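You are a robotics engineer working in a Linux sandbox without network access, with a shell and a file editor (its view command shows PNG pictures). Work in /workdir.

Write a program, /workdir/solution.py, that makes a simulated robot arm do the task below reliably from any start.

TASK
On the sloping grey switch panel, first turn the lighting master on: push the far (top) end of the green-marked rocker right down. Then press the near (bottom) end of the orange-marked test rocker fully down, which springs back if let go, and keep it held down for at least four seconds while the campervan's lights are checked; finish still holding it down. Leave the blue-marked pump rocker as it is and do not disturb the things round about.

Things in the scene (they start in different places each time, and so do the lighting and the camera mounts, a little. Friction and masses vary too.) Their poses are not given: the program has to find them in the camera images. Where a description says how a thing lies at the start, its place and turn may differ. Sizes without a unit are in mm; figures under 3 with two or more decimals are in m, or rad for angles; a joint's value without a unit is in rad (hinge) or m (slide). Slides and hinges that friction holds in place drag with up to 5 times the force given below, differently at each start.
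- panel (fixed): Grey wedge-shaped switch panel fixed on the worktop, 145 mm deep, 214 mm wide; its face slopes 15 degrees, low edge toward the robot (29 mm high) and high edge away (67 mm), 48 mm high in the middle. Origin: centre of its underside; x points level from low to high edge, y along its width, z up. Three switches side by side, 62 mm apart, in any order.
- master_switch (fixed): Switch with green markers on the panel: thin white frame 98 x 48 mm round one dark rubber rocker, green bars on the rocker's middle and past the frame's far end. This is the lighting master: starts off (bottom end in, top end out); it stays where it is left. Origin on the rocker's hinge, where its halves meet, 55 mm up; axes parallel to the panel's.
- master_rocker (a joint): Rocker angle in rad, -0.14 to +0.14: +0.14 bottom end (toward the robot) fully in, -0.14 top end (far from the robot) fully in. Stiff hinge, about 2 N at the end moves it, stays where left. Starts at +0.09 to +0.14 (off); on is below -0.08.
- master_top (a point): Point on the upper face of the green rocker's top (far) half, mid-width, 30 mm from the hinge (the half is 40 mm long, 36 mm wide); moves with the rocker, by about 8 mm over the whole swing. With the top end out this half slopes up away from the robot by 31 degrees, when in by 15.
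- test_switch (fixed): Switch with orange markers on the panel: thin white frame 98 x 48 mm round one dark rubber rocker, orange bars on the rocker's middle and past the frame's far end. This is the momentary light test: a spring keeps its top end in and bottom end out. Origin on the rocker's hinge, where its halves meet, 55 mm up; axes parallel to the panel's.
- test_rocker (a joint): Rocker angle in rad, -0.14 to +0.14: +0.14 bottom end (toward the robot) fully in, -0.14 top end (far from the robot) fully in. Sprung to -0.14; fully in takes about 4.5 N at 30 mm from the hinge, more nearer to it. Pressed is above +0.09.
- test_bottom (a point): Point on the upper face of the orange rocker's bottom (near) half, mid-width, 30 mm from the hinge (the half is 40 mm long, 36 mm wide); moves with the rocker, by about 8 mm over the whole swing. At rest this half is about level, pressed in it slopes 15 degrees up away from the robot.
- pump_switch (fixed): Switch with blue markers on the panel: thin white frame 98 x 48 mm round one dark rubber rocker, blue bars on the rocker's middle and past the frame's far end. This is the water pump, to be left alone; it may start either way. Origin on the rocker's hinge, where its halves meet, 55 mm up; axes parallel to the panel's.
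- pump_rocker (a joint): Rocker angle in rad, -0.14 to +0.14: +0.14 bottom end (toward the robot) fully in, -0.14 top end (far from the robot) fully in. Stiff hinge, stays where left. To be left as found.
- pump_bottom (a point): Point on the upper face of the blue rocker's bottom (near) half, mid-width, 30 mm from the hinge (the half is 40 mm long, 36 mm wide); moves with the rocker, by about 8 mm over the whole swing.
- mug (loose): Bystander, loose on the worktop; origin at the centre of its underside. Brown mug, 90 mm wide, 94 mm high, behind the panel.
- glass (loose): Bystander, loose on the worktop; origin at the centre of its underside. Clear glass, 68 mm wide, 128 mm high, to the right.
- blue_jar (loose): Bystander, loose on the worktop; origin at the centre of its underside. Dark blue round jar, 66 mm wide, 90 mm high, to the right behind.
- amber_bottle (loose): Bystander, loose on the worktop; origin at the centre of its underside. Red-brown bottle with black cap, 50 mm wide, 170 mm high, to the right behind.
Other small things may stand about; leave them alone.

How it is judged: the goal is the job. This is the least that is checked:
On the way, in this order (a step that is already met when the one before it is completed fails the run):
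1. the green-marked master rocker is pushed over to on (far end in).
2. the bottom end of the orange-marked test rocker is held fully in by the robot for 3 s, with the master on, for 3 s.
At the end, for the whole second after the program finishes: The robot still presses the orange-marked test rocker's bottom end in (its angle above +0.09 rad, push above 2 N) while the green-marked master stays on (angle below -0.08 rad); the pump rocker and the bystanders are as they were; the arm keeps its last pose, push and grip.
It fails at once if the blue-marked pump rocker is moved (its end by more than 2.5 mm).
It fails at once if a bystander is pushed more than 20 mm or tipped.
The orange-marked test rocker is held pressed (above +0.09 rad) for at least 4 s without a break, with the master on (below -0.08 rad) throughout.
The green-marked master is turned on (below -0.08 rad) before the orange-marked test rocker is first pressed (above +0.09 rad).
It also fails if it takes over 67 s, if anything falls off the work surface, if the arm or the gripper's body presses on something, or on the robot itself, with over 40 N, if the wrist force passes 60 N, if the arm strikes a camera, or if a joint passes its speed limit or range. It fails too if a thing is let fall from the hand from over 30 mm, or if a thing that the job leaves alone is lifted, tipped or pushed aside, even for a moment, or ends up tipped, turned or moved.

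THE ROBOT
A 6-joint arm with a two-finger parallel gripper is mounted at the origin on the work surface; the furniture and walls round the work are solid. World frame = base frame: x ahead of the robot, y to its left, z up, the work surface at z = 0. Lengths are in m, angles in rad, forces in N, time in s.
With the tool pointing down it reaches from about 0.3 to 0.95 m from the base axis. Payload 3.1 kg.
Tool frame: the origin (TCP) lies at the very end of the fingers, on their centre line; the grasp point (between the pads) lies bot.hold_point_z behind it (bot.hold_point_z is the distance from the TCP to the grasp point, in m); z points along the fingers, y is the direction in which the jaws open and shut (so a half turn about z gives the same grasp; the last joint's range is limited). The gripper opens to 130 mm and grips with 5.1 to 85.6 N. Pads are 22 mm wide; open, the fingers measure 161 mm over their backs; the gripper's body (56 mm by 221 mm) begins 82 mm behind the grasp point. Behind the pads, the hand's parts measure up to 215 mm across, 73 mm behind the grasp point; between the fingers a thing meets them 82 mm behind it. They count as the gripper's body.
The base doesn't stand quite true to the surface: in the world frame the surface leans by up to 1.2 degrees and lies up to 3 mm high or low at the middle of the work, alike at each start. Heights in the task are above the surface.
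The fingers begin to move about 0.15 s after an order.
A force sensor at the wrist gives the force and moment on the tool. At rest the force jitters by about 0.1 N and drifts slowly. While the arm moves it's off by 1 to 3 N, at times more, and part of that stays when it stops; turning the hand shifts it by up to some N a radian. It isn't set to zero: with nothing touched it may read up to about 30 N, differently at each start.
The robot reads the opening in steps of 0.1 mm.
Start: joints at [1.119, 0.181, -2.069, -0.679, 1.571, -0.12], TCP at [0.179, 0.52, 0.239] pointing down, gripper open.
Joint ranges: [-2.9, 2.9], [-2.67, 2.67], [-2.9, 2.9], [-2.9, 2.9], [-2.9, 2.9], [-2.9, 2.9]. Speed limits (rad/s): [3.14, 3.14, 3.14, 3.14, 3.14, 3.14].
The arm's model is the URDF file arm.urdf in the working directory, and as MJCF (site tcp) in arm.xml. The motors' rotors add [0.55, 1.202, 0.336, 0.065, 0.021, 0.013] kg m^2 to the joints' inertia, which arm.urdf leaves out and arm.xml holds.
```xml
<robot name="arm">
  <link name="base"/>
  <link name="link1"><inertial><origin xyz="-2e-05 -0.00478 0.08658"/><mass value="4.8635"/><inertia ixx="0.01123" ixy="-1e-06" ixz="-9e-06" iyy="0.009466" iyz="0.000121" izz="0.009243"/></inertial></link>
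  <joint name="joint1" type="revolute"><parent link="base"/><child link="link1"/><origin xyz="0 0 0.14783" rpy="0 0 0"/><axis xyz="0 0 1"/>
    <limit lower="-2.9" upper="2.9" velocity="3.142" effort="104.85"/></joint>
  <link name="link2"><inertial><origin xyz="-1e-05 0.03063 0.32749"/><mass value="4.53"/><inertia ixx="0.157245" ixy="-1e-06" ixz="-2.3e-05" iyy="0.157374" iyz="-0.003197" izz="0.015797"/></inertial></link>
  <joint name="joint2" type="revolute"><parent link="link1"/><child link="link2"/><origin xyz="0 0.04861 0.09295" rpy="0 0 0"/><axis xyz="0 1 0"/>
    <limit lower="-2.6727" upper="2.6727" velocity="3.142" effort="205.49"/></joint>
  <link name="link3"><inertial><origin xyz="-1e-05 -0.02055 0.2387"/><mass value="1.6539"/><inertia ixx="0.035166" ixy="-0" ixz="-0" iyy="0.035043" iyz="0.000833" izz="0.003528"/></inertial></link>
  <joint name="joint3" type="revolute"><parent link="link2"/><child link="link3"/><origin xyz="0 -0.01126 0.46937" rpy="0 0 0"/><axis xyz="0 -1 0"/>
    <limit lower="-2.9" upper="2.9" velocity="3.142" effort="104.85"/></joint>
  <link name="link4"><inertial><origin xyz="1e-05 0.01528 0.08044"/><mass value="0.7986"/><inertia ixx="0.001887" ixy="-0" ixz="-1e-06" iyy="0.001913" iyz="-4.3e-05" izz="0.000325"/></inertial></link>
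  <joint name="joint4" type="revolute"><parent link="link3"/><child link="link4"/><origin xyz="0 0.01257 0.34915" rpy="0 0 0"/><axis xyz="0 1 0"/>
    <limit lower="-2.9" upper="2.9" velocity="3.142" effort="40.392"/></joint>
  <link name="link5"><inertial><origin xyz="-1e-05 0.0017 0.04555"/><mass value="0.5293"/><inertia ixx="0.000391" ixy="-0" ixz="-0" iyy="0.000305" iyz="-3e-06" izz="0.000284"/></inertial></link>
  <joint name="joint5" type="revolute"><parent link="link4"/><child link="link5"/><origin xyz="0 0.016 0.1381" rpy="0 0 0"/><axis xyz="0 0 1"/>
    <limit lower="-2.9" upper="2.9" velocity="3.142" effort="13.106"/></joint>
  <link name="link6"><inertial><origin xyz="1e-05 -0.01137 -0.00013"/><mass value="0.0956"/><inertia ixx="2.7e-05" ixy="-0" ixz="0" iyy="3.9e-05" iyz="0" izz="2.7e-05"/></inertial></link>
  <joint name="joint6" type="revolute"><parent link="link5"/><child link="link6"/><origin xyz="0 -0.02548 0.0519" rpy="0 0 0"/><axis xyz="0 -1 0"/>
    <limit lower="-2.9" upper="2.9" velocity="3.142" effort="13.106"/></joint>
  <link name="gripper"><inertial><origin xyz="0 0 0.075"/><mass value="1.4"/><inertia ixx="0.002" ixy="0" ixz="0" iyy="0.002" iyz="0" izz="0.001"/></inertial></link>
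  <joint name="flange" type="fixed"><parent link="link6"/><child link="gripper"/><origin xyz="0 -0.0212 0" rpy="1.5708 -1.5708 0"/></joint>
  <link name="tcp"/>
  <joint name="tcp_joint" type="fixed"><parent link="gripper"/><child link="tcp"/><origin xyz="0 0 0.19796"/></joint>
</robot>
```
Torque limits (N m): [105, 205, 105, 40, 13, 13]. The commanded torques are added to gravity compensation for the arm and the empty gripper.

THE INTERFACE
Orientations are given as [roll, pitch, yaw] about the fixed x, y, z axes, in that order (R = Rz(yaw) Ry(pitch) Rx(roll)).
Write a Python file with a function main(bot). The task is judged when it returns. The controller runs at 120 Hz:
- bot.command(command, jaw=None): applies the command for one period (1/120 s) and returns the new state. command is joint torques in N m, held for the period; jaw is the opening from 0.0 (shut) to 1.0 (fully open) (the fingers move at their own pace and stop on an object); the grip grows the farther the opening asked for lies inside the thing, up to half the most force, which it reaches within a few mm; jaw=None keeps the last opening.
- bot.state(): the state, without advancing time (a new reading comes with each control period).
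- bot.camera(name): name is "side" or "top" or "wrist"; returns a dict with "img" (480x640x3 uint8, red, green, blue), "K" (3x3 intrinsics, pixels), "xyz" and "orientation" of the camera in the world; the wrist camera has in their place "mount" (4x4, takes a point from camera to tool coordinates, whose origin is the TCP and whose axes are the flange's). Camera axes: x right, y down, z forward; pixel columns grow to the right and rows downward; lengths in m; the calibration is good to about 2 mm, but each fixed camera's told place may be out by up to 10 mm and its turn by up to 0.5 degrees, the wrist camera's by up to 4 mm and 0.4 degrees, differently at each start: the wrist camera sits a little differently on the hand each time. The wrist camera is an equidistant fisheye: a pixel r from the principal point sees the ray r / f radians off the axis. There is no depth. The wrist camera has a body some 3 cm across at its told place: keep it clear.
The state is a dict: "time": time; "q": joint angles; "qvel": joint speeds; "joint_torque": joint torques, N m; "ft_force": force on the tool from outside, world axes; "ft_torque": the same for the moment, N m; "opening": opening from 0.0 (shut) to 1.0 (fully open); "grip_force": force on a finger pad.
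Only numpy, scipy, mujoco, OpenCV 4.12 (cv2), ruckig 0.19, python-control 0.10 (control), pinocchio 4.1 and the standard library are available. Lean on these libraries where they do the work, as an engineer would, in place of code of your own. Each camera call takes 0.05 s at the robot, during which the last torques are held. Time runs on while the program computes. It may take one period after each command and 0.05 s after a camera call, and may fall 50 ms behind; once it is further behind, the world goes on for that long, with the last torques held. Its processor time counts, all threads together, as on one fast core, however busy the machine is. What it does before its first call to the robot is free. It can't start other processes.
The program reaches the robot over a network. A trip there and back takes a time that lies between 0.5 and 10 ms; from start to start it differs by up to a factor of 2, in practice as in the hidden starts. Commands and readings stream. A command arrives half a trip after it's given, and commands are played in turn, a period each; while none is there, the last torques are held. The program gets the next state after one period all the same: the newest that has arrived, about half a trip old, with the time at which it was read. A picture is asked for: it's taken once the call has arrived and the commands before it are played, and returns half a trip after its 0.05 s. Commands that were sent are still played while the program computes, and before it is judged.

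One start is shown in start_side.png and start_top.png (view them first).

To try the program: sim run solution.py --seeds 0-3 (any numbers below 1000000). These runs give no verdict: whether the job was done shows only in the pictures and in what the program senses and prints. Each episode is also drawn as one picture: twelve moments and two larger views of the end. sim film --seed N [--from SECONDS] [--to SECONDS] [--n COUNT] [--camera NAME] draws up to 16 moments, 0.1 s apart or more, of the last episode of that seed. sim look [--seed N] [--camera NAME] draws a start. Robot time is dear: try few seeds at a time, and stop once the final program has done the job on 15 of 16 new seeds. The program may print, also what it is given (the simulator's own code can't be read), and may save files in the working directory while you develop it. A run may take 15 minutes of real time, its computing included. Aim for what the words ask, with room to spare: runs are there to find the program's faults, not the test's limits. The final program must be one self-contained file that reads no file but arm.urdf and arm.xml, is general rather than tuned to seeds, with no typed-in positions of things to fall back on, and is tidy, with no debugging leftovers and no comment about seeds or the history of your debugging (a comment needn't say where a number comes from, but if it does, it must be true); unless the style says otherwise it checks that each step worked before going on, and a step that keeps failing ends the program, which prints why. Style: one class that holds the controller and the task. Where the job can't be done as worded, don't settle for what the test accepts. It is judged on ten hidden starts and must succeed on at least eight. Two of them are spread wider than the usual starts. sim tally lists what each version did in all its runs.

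View /workdir/start_side.png

View /workdir/start_top.png

```bash
cd /workdir; ls -la; cat arm.xml; sim --help; nproc
```

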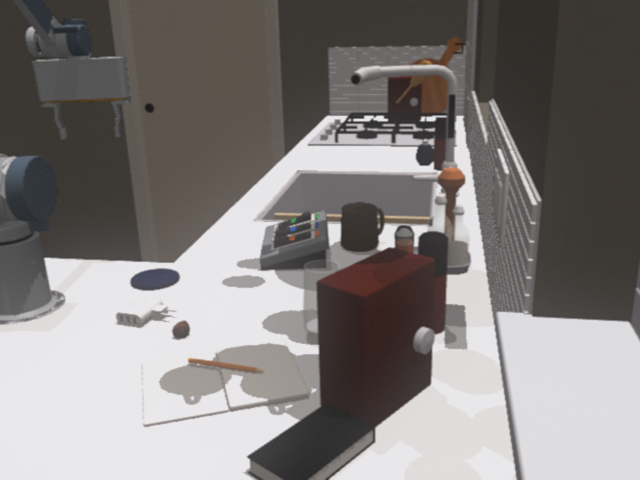

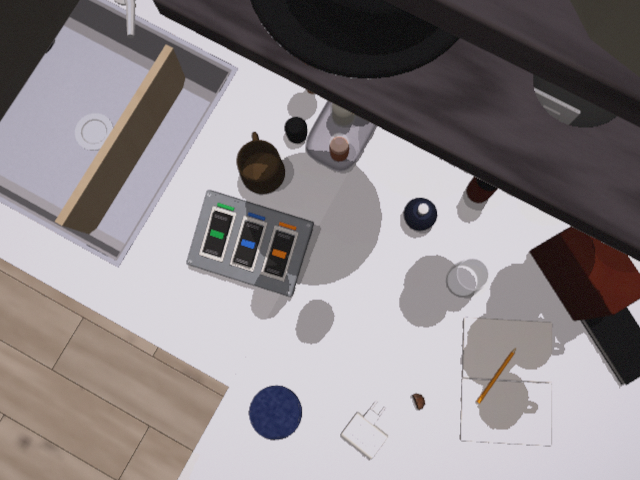

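```text
total 788
drwxr-xr-x  3 agent agent   4096 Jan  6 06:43 .
drwxr-xr-x 23 root  root    4096 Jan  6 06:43 ..
-rw-r--r--  1 agent agent   3044 Jan  1  1970 arm.urdf
-rw-r--r--  1 agent agent   2080 Jan  1  1970 arm.xml
drwxr-xr-x  2 agent agent   4096 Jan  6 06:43 pics
-rw-r--r--  1 agent agent 370062 Jan  1  1970 start_side.png
-rw-r--r--  1 agent agent 410738 Jan  1  1970 start_top.png
<mujoco model="arm">
  <compiler angle="radian" eulerseq="XYZ"/>
  <worldbody>
    <body name="link1" pos="0 0 0.14783" euler="0 0 0">
      <joint name="joint1" axis="0 0 1" range="-2.9 2.9" armature="0.55"/>
      <inertial pos="-2e-05 -0.00478 0.08658" mass="4.8635" fullinertia="0.01123 0.009466 0.009243 -1e-06 -9e-06 0.000121"/>
      <body name="link2" pos="0 0.04861 0.09295" euler="0 0 0">
        <joint name="joint2" axis="0 1 0" range="-2.6727 2.6727" armature="1.2"/>
        <inertial pos="-1e-05 0.03063 0.32749" mass="4.53" fullinertia="0.157245 0.157374 0.015797 -1e-06 -2.3e-05 -0.003197"/>
        <body name="link3" pos="0 -0.01126 0.46937" euler="0 0 0">
          <joint name="joint3" axis="0 -1 0" range="-2.9 2.9" armature="0.336"/>
          <inertial pos="-1e-05 -0.02055 0.2387" mass="1.6539" fullinertia="0.035166 0.035043 0.003528 -0 -0 0.000833"/>
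          <body name="link4" pos="0 0.01257 0.34915" euler="0 0 0">
            <joint name="joint4" axis="0 1 0" range="-2.9 2.9" armature="0.0649"/>
            <inertial pos="1e-05 0.01528 0.08044" mass="0.7986" fullinertia="0.001887 0.001913 0.000325 -0 -1e-06 -4.3e-05"/>
            <body name="link5" pos="0 0.016 0.1381" euler="0 0 0">
              <joint name="joint5" axis="0 0 1" range="-2.9 2.9" armature="0.021"/>
              <inertial pos="-1e-05 0.0017 0.04555" mass="0.5293" fullinertia="0.000391 0.000305 0.000284 -0 -0 -3e-06"/>
              <body name="link6" pos="0 -0.02548 0.0519" euler="0 0 0">
                <joint name="joint6" axis="0 -1 0" range="-2.9 2.9" armature="0.0128"/>
                <inertial pos="1e-05 -0.01137 -0.00013" mass="0.0956" fullinertia="2.7e-05 3.9e-05 2.7e-05 -0 0 0"/>
                <body name="gripper" pos="0 -0.0212 0" euler="1.5708 -1.5708 0">
                  <inertial pos="0 0 0.075" mass="1.4" diaginertia="0.002 0.002 0.001"/>
                  <site name="tcp" pos="0 0 0.19796"/>
                </body>
              </body>
            </body>
          </body>
        </body>
      </body>
    </body>
  </worldbody>
</mujoco>usage: sim [-h] {run,look,film,tally} ...

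positional arguments:
  {run,look,film,tally}

options:
  -h, --help            show this help message and exit
4
```

```bash
cd /workdir; sim run --help; sim look --help; sim film --help; ls pics; mkdir -p dev; cat > dev/grab.py <<'E'
import numpy as np, pickle, time, cv2
def main(bot):
    s=bot.state(); print(s, bot.hold_point_z, [a for a in dir(bot) if a[0]!='_'])
    d={n:bot.camera(n) for n in ("top","side","wrist")}
    for n in d: print(n,{k:v for k,v in d[n].items() if k!='img'})
    d['s']=s
    pickle.dump(d,open('dev/g_%d.pkl'%int(time.time()*1000),'wb'))
    cv2.imwrite('dev/wrist0.png',d['wrist']['img'][:,:,::-1])
E
sim run dev/grab.py --seeds 0; for i in 1 2 3 4 5 6; do sim look --seed $i --camera top; done; ls dev pics
```

```text
usage: sim run [-h] [--seeds SEEDS] [--film] program

positional arguments:
  program

options:
  -h, --help     show this help message and exit
  --seeds SEEDS
  --film
usage: sim look [-h] [--seed SEED] [--camera CAMERA]

options:
  -h, --help       show this help message and exit
  --seed SEED
  --camera CAMERA
usage: sim film [-h] [--seed SEED] [--from START] [--to STOP] [--n N]
                [--camera CAMERA]

options:
  -h, --help       show this help message and exit
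  --seed SEED
  --from START
  --to STOP
  --n N
  --camera CAMERA
seed 0: ran (1.46 s)
  peaks (forces smoothed over 0.04 s; joint_speed as a share of its limit): {'wrist_N': 1.82, 'joint_speed': 0.01}
  printed:
    {'time': 0.0, 'q': array([ 1.11740721,  0.18494037, -2.07356052, -0.67682845,  1.57217883,
           -0.12009402]), 'qvel': array([ 7.67788105e-04, -4.45548617e-04, -1.54889653e-03, -6.52027228e-04,
           -1.28466678e-03, -5.11493163e-05]), 'joint_torque': array([ 9.15100848e-02, -2.21923963e+01,  1.44828054e+01, -4.36768120e+00,
           -4.93359544e-03,  1.16818624e-02]), 'ft_force': array([  3.89812549,   7.52439066, -12.60540759]), 'ft_torque': array([ 0.19070965, -0.23565582, -0.0810808 ]), 'grip_force': 0.0, 'opening': 1.0000153397760392} 0.0115 ['Unreachable', 'camera', 'command', 'hold_point_z', 'state']
    top {'K': array([[701.01319451,   0.        , 339.73807567],
           [  0.        , 701.01319451, 228.07077359],
           [  0.        ,   0.        ,   1.        ]]), 'xyz': array([ 0.33957148, -0.11713506,  1.35861158]), 'orientation': array([-2.93373445,  0.01488209, -1.57820716])}
    side {'K': array([[663.70408962,   0.        , 330.05547101],
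           [  0.        , 663.70408962, 239.55358318],
           [  0.        ,   0.        ,   1.        ]]), 'xyz': array([ 0.15652968, -1.2870342 ,  0.49355717]), 'orientation': array([-1.89938469,  0.0247719 , -0.36640378])}
    wrist {'K': array([[393.47972322,   0.        , 317.97778545],
           [  0.        , 393.47972322, 245.85733358],
           [  0.        ,   0.        ,   1.        ]]), 'mount': array([[-6.88928152e-05, -9.72666106e-01, -2.32208184e-01,
             6.77764490e-02],
           [ 9.99999162e-01, -3.67199632e-04,  1.24142859e-03,
             1.08410519e-02],
           [-1.29276227e-03, -2.32207904e-01,  9.72665317e-01,
            -1.77353128e-01],
           [ 0.00000000e+00,  0.00000000e+00,  0.00000000e+00,
             1.00000000e+00]])}
1 run
picture: /workdir/pics/look_1.png
picture: /workdir/pics/look_2.png
picture: /workdir/pics/look_3.png
picture: /workdir/pics/look_4.png
picture: /workdir/pics/look_5.png
picture: /workdir/pics/look_6.png
dev:
g_1799217848615.pkl
grab.py
wrist0.png

pics:
look_1.png
look_2.png
look_3.png
look_4.png
look_5.png
look_6.png
```

```bash
cd /workdir; python -c "
import cv2,numpy as np
im=[cv2.imread(f'pics/look_{i}.png') for i in range(1,7)]
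print(im[0].shape)
cv2.imwrite('dev/m.png',np.vstack([np.hstack(im[:3]),np.hstack(im[3:])]))"
```

View /workdir/dev/m.png

View /workdir/dev/wrist0.png

```text
(480, 640, 3)
```

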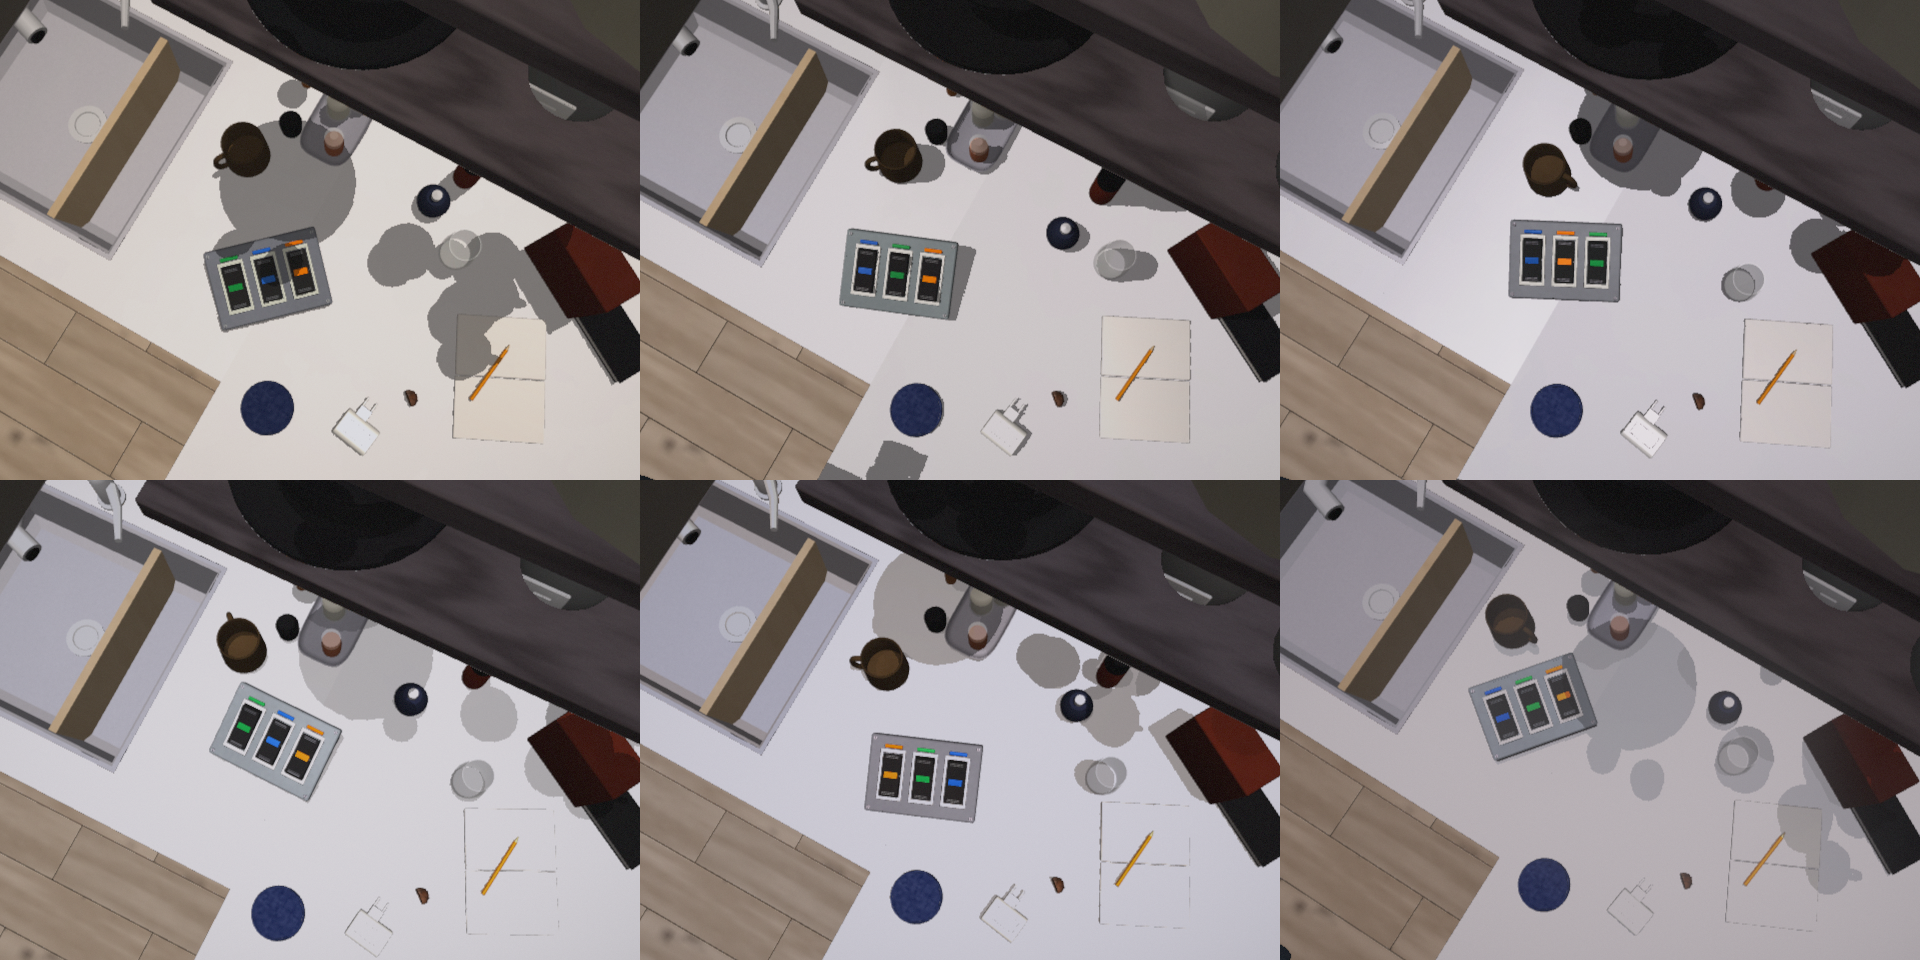

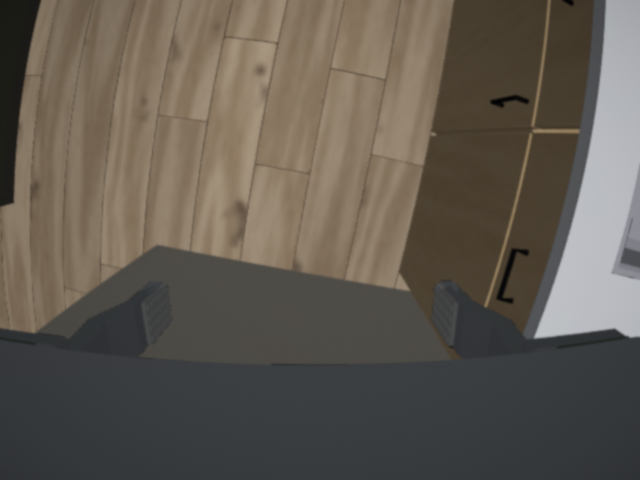

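```bash
cd /workdir; cat > dev/a.py <<'E'
import cv2,numpy as np,pickle,glob
from scipy.spatial.transform import Rotation as Ro
import mujoco
d=pickle.load(open(sorted(glob.glob('dev/g_*.pkl'))[0],'rb'))
c=d['top'];R=Ro.from_euler('xyz',c['orientation']).as_matrix()
def bp(u,v,z):
    r=R@np.linalg.solve(c['K'],[u,v,1]);return c['xyz']+r*(z-c['xyz'][2])/r[2]
for p in [(217,234,.057),(248,244,.057),(279,254,.057),(226,207,.064),(256,216,.064),(287,226,.064),(260,165,.09),(340,148,.15),(420,210,.09),(130,20,.3)]: print(p,bp(*p))
m=mujoco.MjModel.from_xml_path('arm.xml');D=mujoco.MjData(m);D.qpos[:]=d['s']['q'];mujoco.mj_forward(m,D);print(D.site_xpos,D.site_xmat.reshape(3,3))
M=np.zeros((6,6));mujoco.mj_fullM(m,D,M) if mujoco.__version__>='3.9' and False else None
print(mujoco.__version__, mujoco.mj_fullM.__doc__)
ims=[cv2.imread(f'pics/look_{i}.png') for i in range(1,7)]
cr=[cv2.resize(i[160:340,180:360],None,fx=3.5,fy=3.5,interpolation=cv2.INTER_CUBIC) for i in ims]
cv2.imwrite('dev/m.png',np.vstack([np.hstack(cr[:3]),np.hstack(cr[3:])]))
for im in ims:
    h=cv2.cvtColor(im,cv2.COLOR_BGR2HSV)
    for n,(a,b) in dict(g=(50,90),o=(5,25),b=(100,125)).items():
        k=cv2.inRange(h,(a,100,40),(b,255,255))
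        N,L,S,C=cv2.connectedComponentsWithStats(k)
        print(n,[(tuple(C[i].round().astype(int).tolist()),int(S[i,4]),np.median(h[L==i],0).astype(int).tolist()) for i in range(1,N) if 15<S[i,4]<300 and 190<C[i,0]<350 and 170<C[i,1]<330])
E
python dev/a.py
```

View /workdir/dev/m.png

```text
(217, 234, 0.057) [0.60520327 0.13344021 0.057     ]
(248, 244, 0.057) [0.58527663 0.07405599 0.057     ]
(279, 254, 0.057) [0.56549574 0.01510617 0.057     ]
(226, 207, 0.064) [0.65606981 0.11641823 0.064     ]
(256, 216, 0.064) [0.63786606 0.05887526 0.064     ]
(287, 226, 0.064) [ 6.17830139e-01 -1.89947019e-04  6.40000000e-02]
(260, 165, 0.09) [0.73062416 0.04947897 0.09      ]
(340, 148, 0.15) [ 0.74238312 -0.10260481  0.15      ]
(420, 210, 0.09) [ 0.64000381 -0.24951156  0.09      ]
(130, 20, 0.3) [0.91847501 0.24141449 0.3       ]
[[0.17846547 0.51754797 0.23382596]] [[ 0.32713721  0.94495774 -0.0060101 ]
 [ 0.94491704 -0.32718145 -0.00917032]
 [-0.01063196 -0.00267909 -0.99993989]]
3.10.0 mj_fullM(m: mujoco._structs.MjModel, d: mujoco._structs.MjData, dst: typing.Annotated[numpy.typing.NDArray[numpy.float64], "[m, n]", "flags.writeable", "flags.c_contiguous"]) -> None

Convert sparse inertia matrix into full (i.e. dense) matrix.

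g [((228, 258), 66, [68, 185, 122]), ((235, 287), 105, [68, 195, 128])]
o [((294, 243), 77, [14, 229, 166]), ((300, 271), 118, [14, 235, 145])]
b [((261, 251), 73, [108, 197, 162]), ((268, 279), 110, [108, 186, 106])]
g [((261, 246), 54, [68, 163, 133]), ((257, 275), 100, [69, 185, 120])]
o [((293, 250), 72, [14, 237, 193]), ((289, 279), 115, [15, 242, 196])]
b [((229, 242), 65, [110, 180, 160]), ((225, 270), 105, [110, 182, 169])]
g [((318, 234), 56, [69, 171, 147]), ((317, 263), 101, [70, 196, 126])]
o [((285, 232), 70, [13, 221, 202]), ((284, 261), 110, [14, 214, 224])]
b [((253, 231), 62, [109, 173, 158]), ((251, 260), 99, [109, 197, 152])]
g [((256, 221), 59, [69, 186, 162]), ((243, 247), 101, [70, 202, 156])]
o [((332, 171), 126, [9, 143, 72]), ((315, 250), 63, [17, 217, 210]), ((302, 276), 116, [19, 217, 207])]
b [((285, 235), 68, [108, 199, 200]), ((273, 261), 111, [108, 197, 213])]
g [((286, 270), 61, [69, 177, 164]), ((282, 299), 101, [70, 205, 158])]
o [((254, 266), 69, [16, 232, 193]), ((250, 295), 110, [18, 221, 198])]
b [((318, 274), 66, [109, 194, 192]), ((315, 302), 106, [109, 206, 195])]
g [((244, 200), 54, [69, 149, 145]), ((253, 226), 87, [68, 154, 139])]
o [((274, 189), 62, [15, 180, 179]), ((283, 216), 96, [17, 180, 169])]
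b [((213, 210), 61, [111, 161, 164]), ((222, 237), 96, [112, 169, 164])]
```

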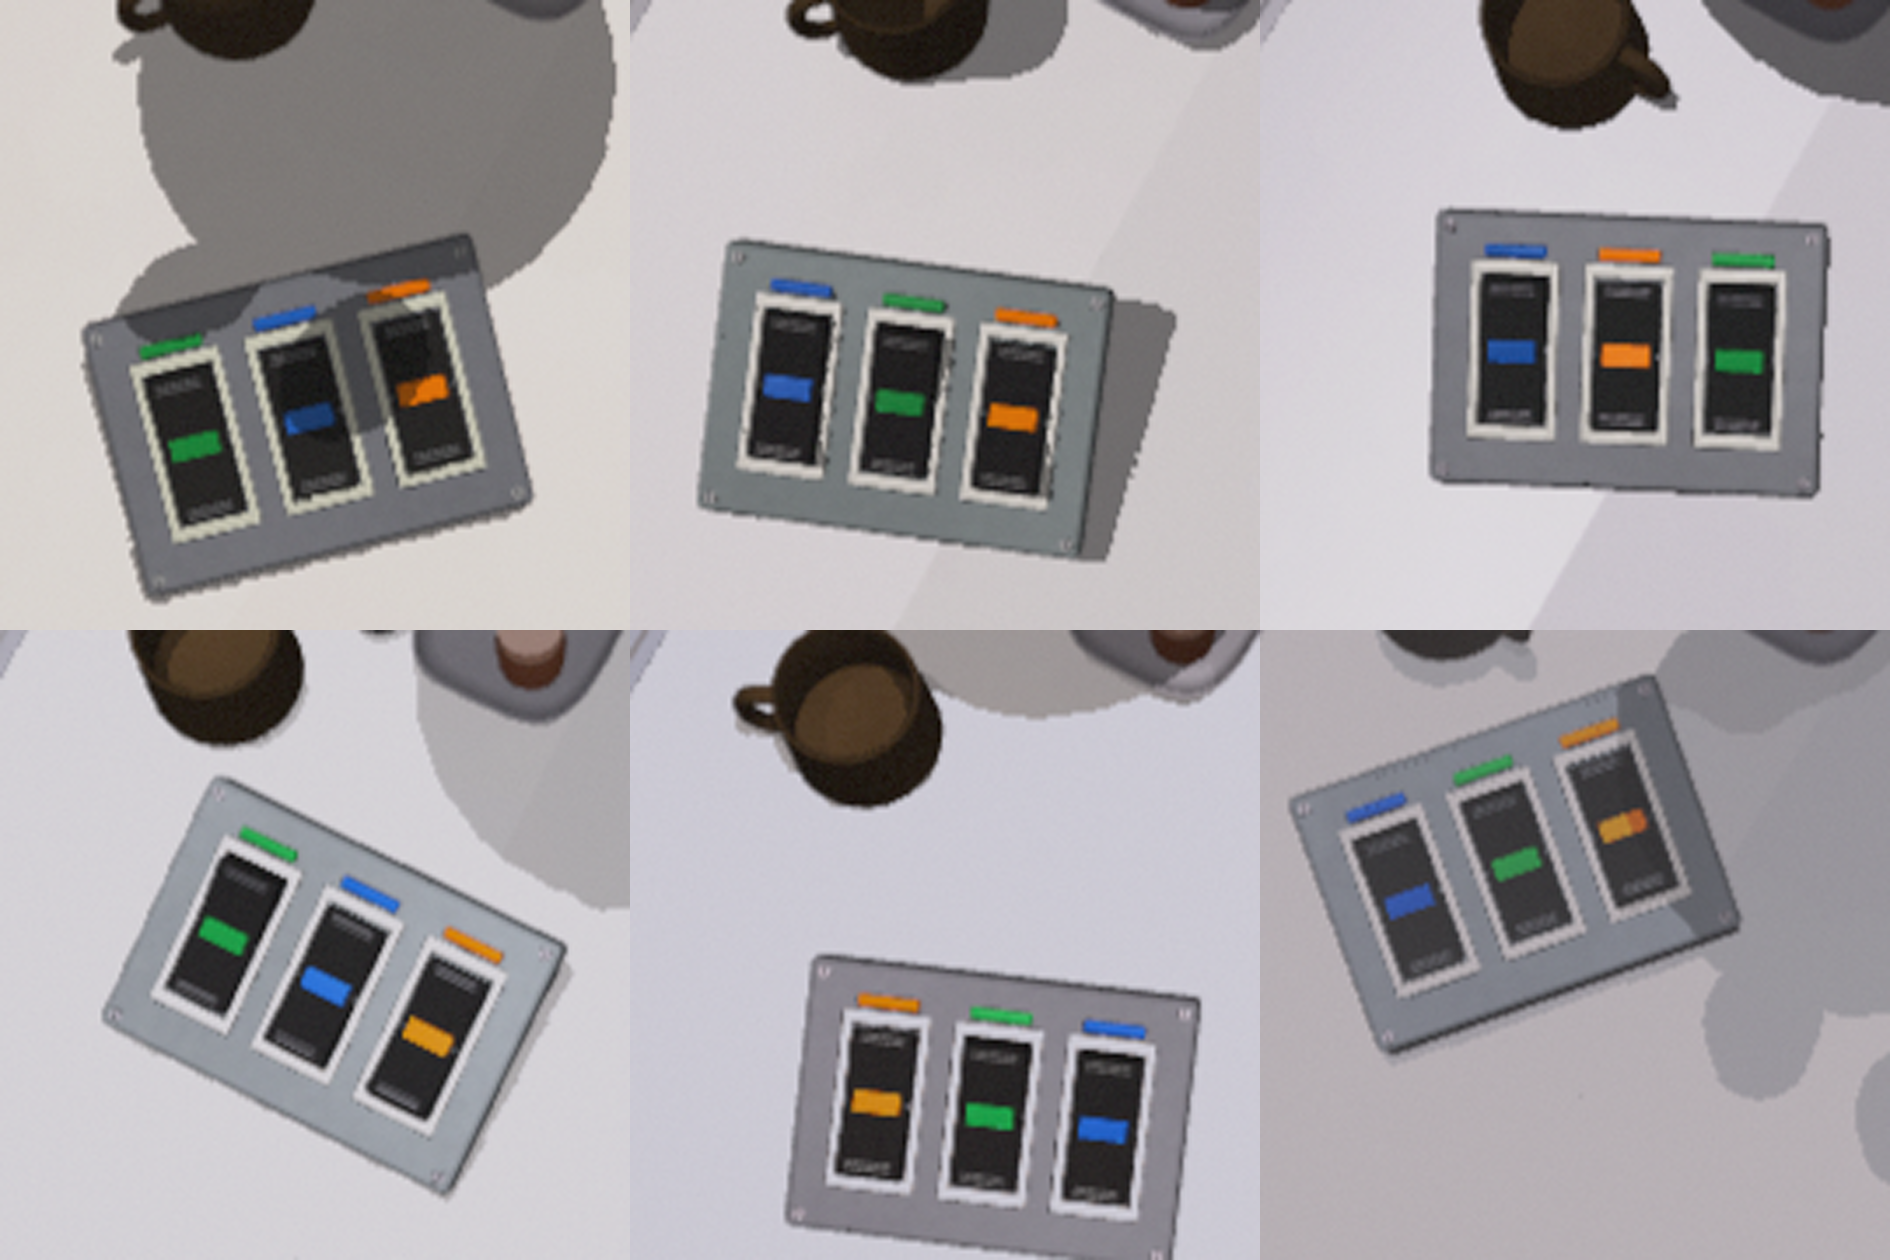

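```bash
cd /workdir; cat > dev/v0.py <<'E'
import itertools, pickle, time
import cv2, mujoco, numpy as np
from scipy.spatial.transform import Rotation
from ruckig import InputParameter, Ruckig, Trajectory
DT=1/120
SLOPE=np.radians(15)
HUES={"green":(50,90),"orange":(6,26),"blue":(100,122)}
class T:
    def __init__(s,bot):
        s.bot=bot
        s.m=mujoco.MjModel.from_xml_path("arm.xml"); s.m.opt.gravity[:]=0
        s.d=mujoco.MjData(s.m)
        s.s=bot.state(); s.q=s.s['q'].copy(); s.I=np.zeros(6); s.v=np.zeros(6); s.jaw=0.0; s.log=[]
    def fk(s,q):
        s.d.qpos[:]=q; mujoco.mj_kinematics(s.m,s.d); mujoco.mj_comPos(s.m,s.d)
        J=np.zeros((6,6)); mujoco.mj_jacSite(s.m,s.d,J[:3],J[3:],0)
        return s.d.site_xpos[0].copy(), s.d.site_xmat[0].reshape(3,3).copy(), J
    def ik(s,p,R,q,n=30):
        q=q.copy()
        for _ in range(n):
            p0,R0,J=s.fk(q)
            e=np.r_[p-p0,Rotation.from_matrix(R@R0.T).as_rotvec()]
            if np.abs(e).max()<1e-7: break
            dq=np.linalg.solve(J,e); q+=dq*min(1,.3/np.abs(dq).max())
        return q
    def step(s,q,v,a):
        st=s.s
        s.d.qpos[:]=st['q']; s.d.qvel[:]=v; mujoco.mj_forward(s.m,s.d)
        M=np.zeros((6,6)); mujoco.mj_fullM(s.m,s.d,M)
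        e=s.q-st['q']; ed=s.v-st['qvel']
        w=22
        s.I+=DT*e*w*w*5
        tau=M@(a+w*w*e+1.6*w*ed+s.I)+s.d.qfrc_bias
        s.q=q; s.v=v
        s.s=s.bot.command(tau,jaw=s.jaw)
        s.log.append(np.r_[s.s['time'],q,s.s['q'],s.s['qvel'],tau,s.s['ft_force'],v,s.s['opening']])
    def hold(s,t):
        for _ in range(int(t/DT)): s.step(s.q,np.zeros(6),np.zeros(6))
    def move(s,p,R):
        g=s.ik(p,R,s.q)
        i=InputParameter(6); i.current_position=s.q; i.target_position=g
        i.max_velocity=[.7]*6; i.max_acceleration=[1.5]*6; i.max_jerk=[6]*6
        tr=Trajectory(6); Ruckig(6).calculate(i,tr)
        for t in np.arange(DT,tr.duration+DT,DT):
            s.step(*map(np.array,tr.at_time(min(t,tr.duration))))
    def find(s):
        c=s.bot.camera("top"); R=Rotation.from_euler('xyz',c['orientation']).as_matrix()
        h=cv2.cvtColor(c['img'],cv2.COLOR_RGB2HSV); sw={}
        for n,(a,b) in HUES.items():
            N,L,S,C=cv2.connectedComponentsWithStats(cv2.inRange(h,(a,100,40),(b,255,255)))
            C=C[(S[:,4]>25)&(S[:,4]<250)]
            r=np.c_[C,np.ones(len(C))]@np.linalg.inv(c['K']).T@R.T
            P=(c['xyz']+r*((.06-c['xyz'][2])/r[:,2:]))[:,:2]
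            sw[n]=[(p,q-p) for p,q in itertools.permutations(P,2) if .045<np.linalg.norm(q-p)<.065 and (q-p)@p>0]
        best=min(itertools.product(*sw.values()),key=lambda t:np.std([x[0] for x in t],0).sum()+5*np.std([x[1] for x in t],0).sum())
        o=np.mean([x[0] for x in best],0); u=np.mean([x[1] for x in best],0)
        s.top=c
        return o,np.arctan2(u[1],u[0])
def main(bot):
    s=T(bot); s.hold(.2); o,yaw=s.find(); print(o,yaw)
    F=Rotation.from_euler('yz',[-SLOPE,yaw]).as_matrix(); O=np.r_[o,.055]; R=F@np.diag([1,-1,-1])
    V=[]
    def shot(): 
        s.hold(.6); c=bot.camera('wrist'); s.s=bot.state(); c['q']=s.s['q']; c['pose']=s.fk(c['q'])[:2]; V.append(c); print(s.s['time'],(c['pose'][0]-s.fk(s.q)[0])*1e3)
    s.move(np.r_[o-[.05,0],.26],R); shot()
    for p,tilt in [((-.05,0,.08),0),((-.05,0,.04),0),((-.06,.06,.06),0),((-.06,-.06,.06),0),((-.06,0,.06),.35),((0,0,.06),0)]:
        s.move(O+F@p,R@Rotation.from_euler('y',tilt).as_matrix()); shot()
    pickle.dump(dict(V=V,log=np.array(s.log),O=O,F=F,top=s.top),open('dev/v_%d.pkl'%int(time.time()*1000),'wb'))
E
sim run dev/v0.py --seeds 1; ls pics
cat > dev/b.py <<'E'
import cv2,numpy as np,pickle,glob
d=pickle.load(open(sorted(glob.glob('dev/v_*.pkl'))[-1],'rb'))
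im=[v['img'][:,:,::-1] for v in d['V'][1:]]
cv2.imwrite('dev/m.png',np.vstack([np.hstack(im[:3]),np.hstack(im[3:])]))
L=d['log'];np.set_printoptions(precision=3,suppress=True,linewidth=200)
for r in L[::20]: print(r[0].round(2),(r[1:7]-r[7:13])*1e3,r[19:25],r[25:28],r[28:34])
E
python dev/b.py; python -c "import matplotlib"
```

View /workdir/dev/m.png

```text
seed 1: stopped at 12.91 s: the arm or the gripper's body pressed on something with over 40 N (12.91 s)
  peaks (forces smoothed over 0.04 s; joint_speed as a share of its limit): {'wrist_N': 14.27, 'joint_speed': 0.25}
  printed:
    [0.48137407 0.02336271] 0.24120141544341026
    3.45 [0.10677186 0.24151465 0.20137275]
    6.1167 [0.0919056  0.00070075 0.38741705]
    7.8583 [-0.49609693  0.00580655  0.12795963]
    9.4333 [ 2.43592086 -0.3776002   0.34310108]
    11.2917 [ 0.20793186  0.35526833 -0.02430948]
seed 1 drawn, picture: /workdir/pics/film_2_1.png
1 run
film_2_1.png
look_1.png
look_2.png
look_3.png
look_4.png
look_5.png
look_6.png
Traceback (most recent call last):
  File "/workdir/dev/b.py", line 2, in <module>
    d=pickle.load(open(sorted(glob.glob('dev/v_*.pkl'))[-1],'rb'))
                       ~~~~~~~~~~~~~~~~~~~~~~~~~~~~~~~~^^^^
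IndexError: list index out of range
```

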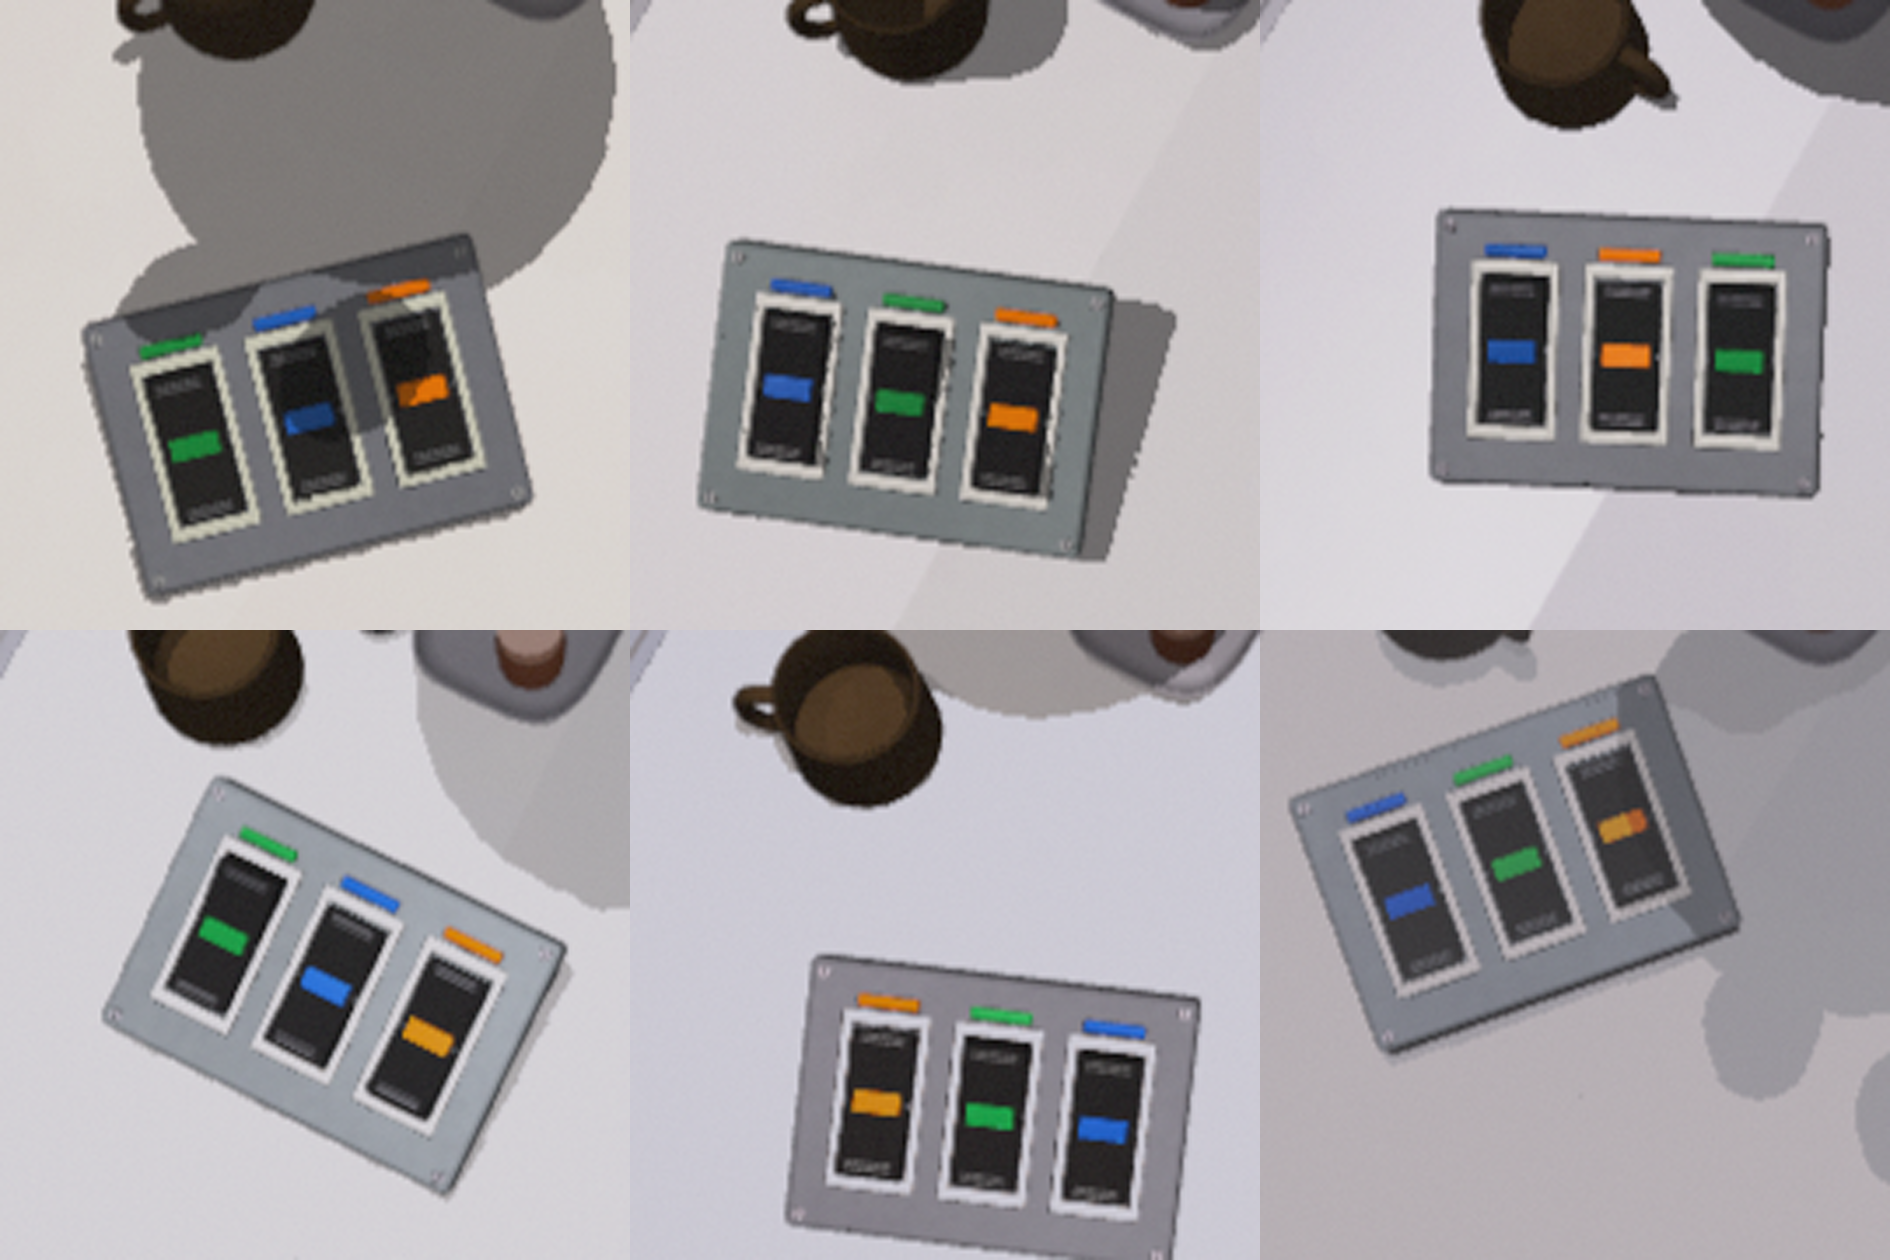

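View /workdir/pics/film_2_1.png

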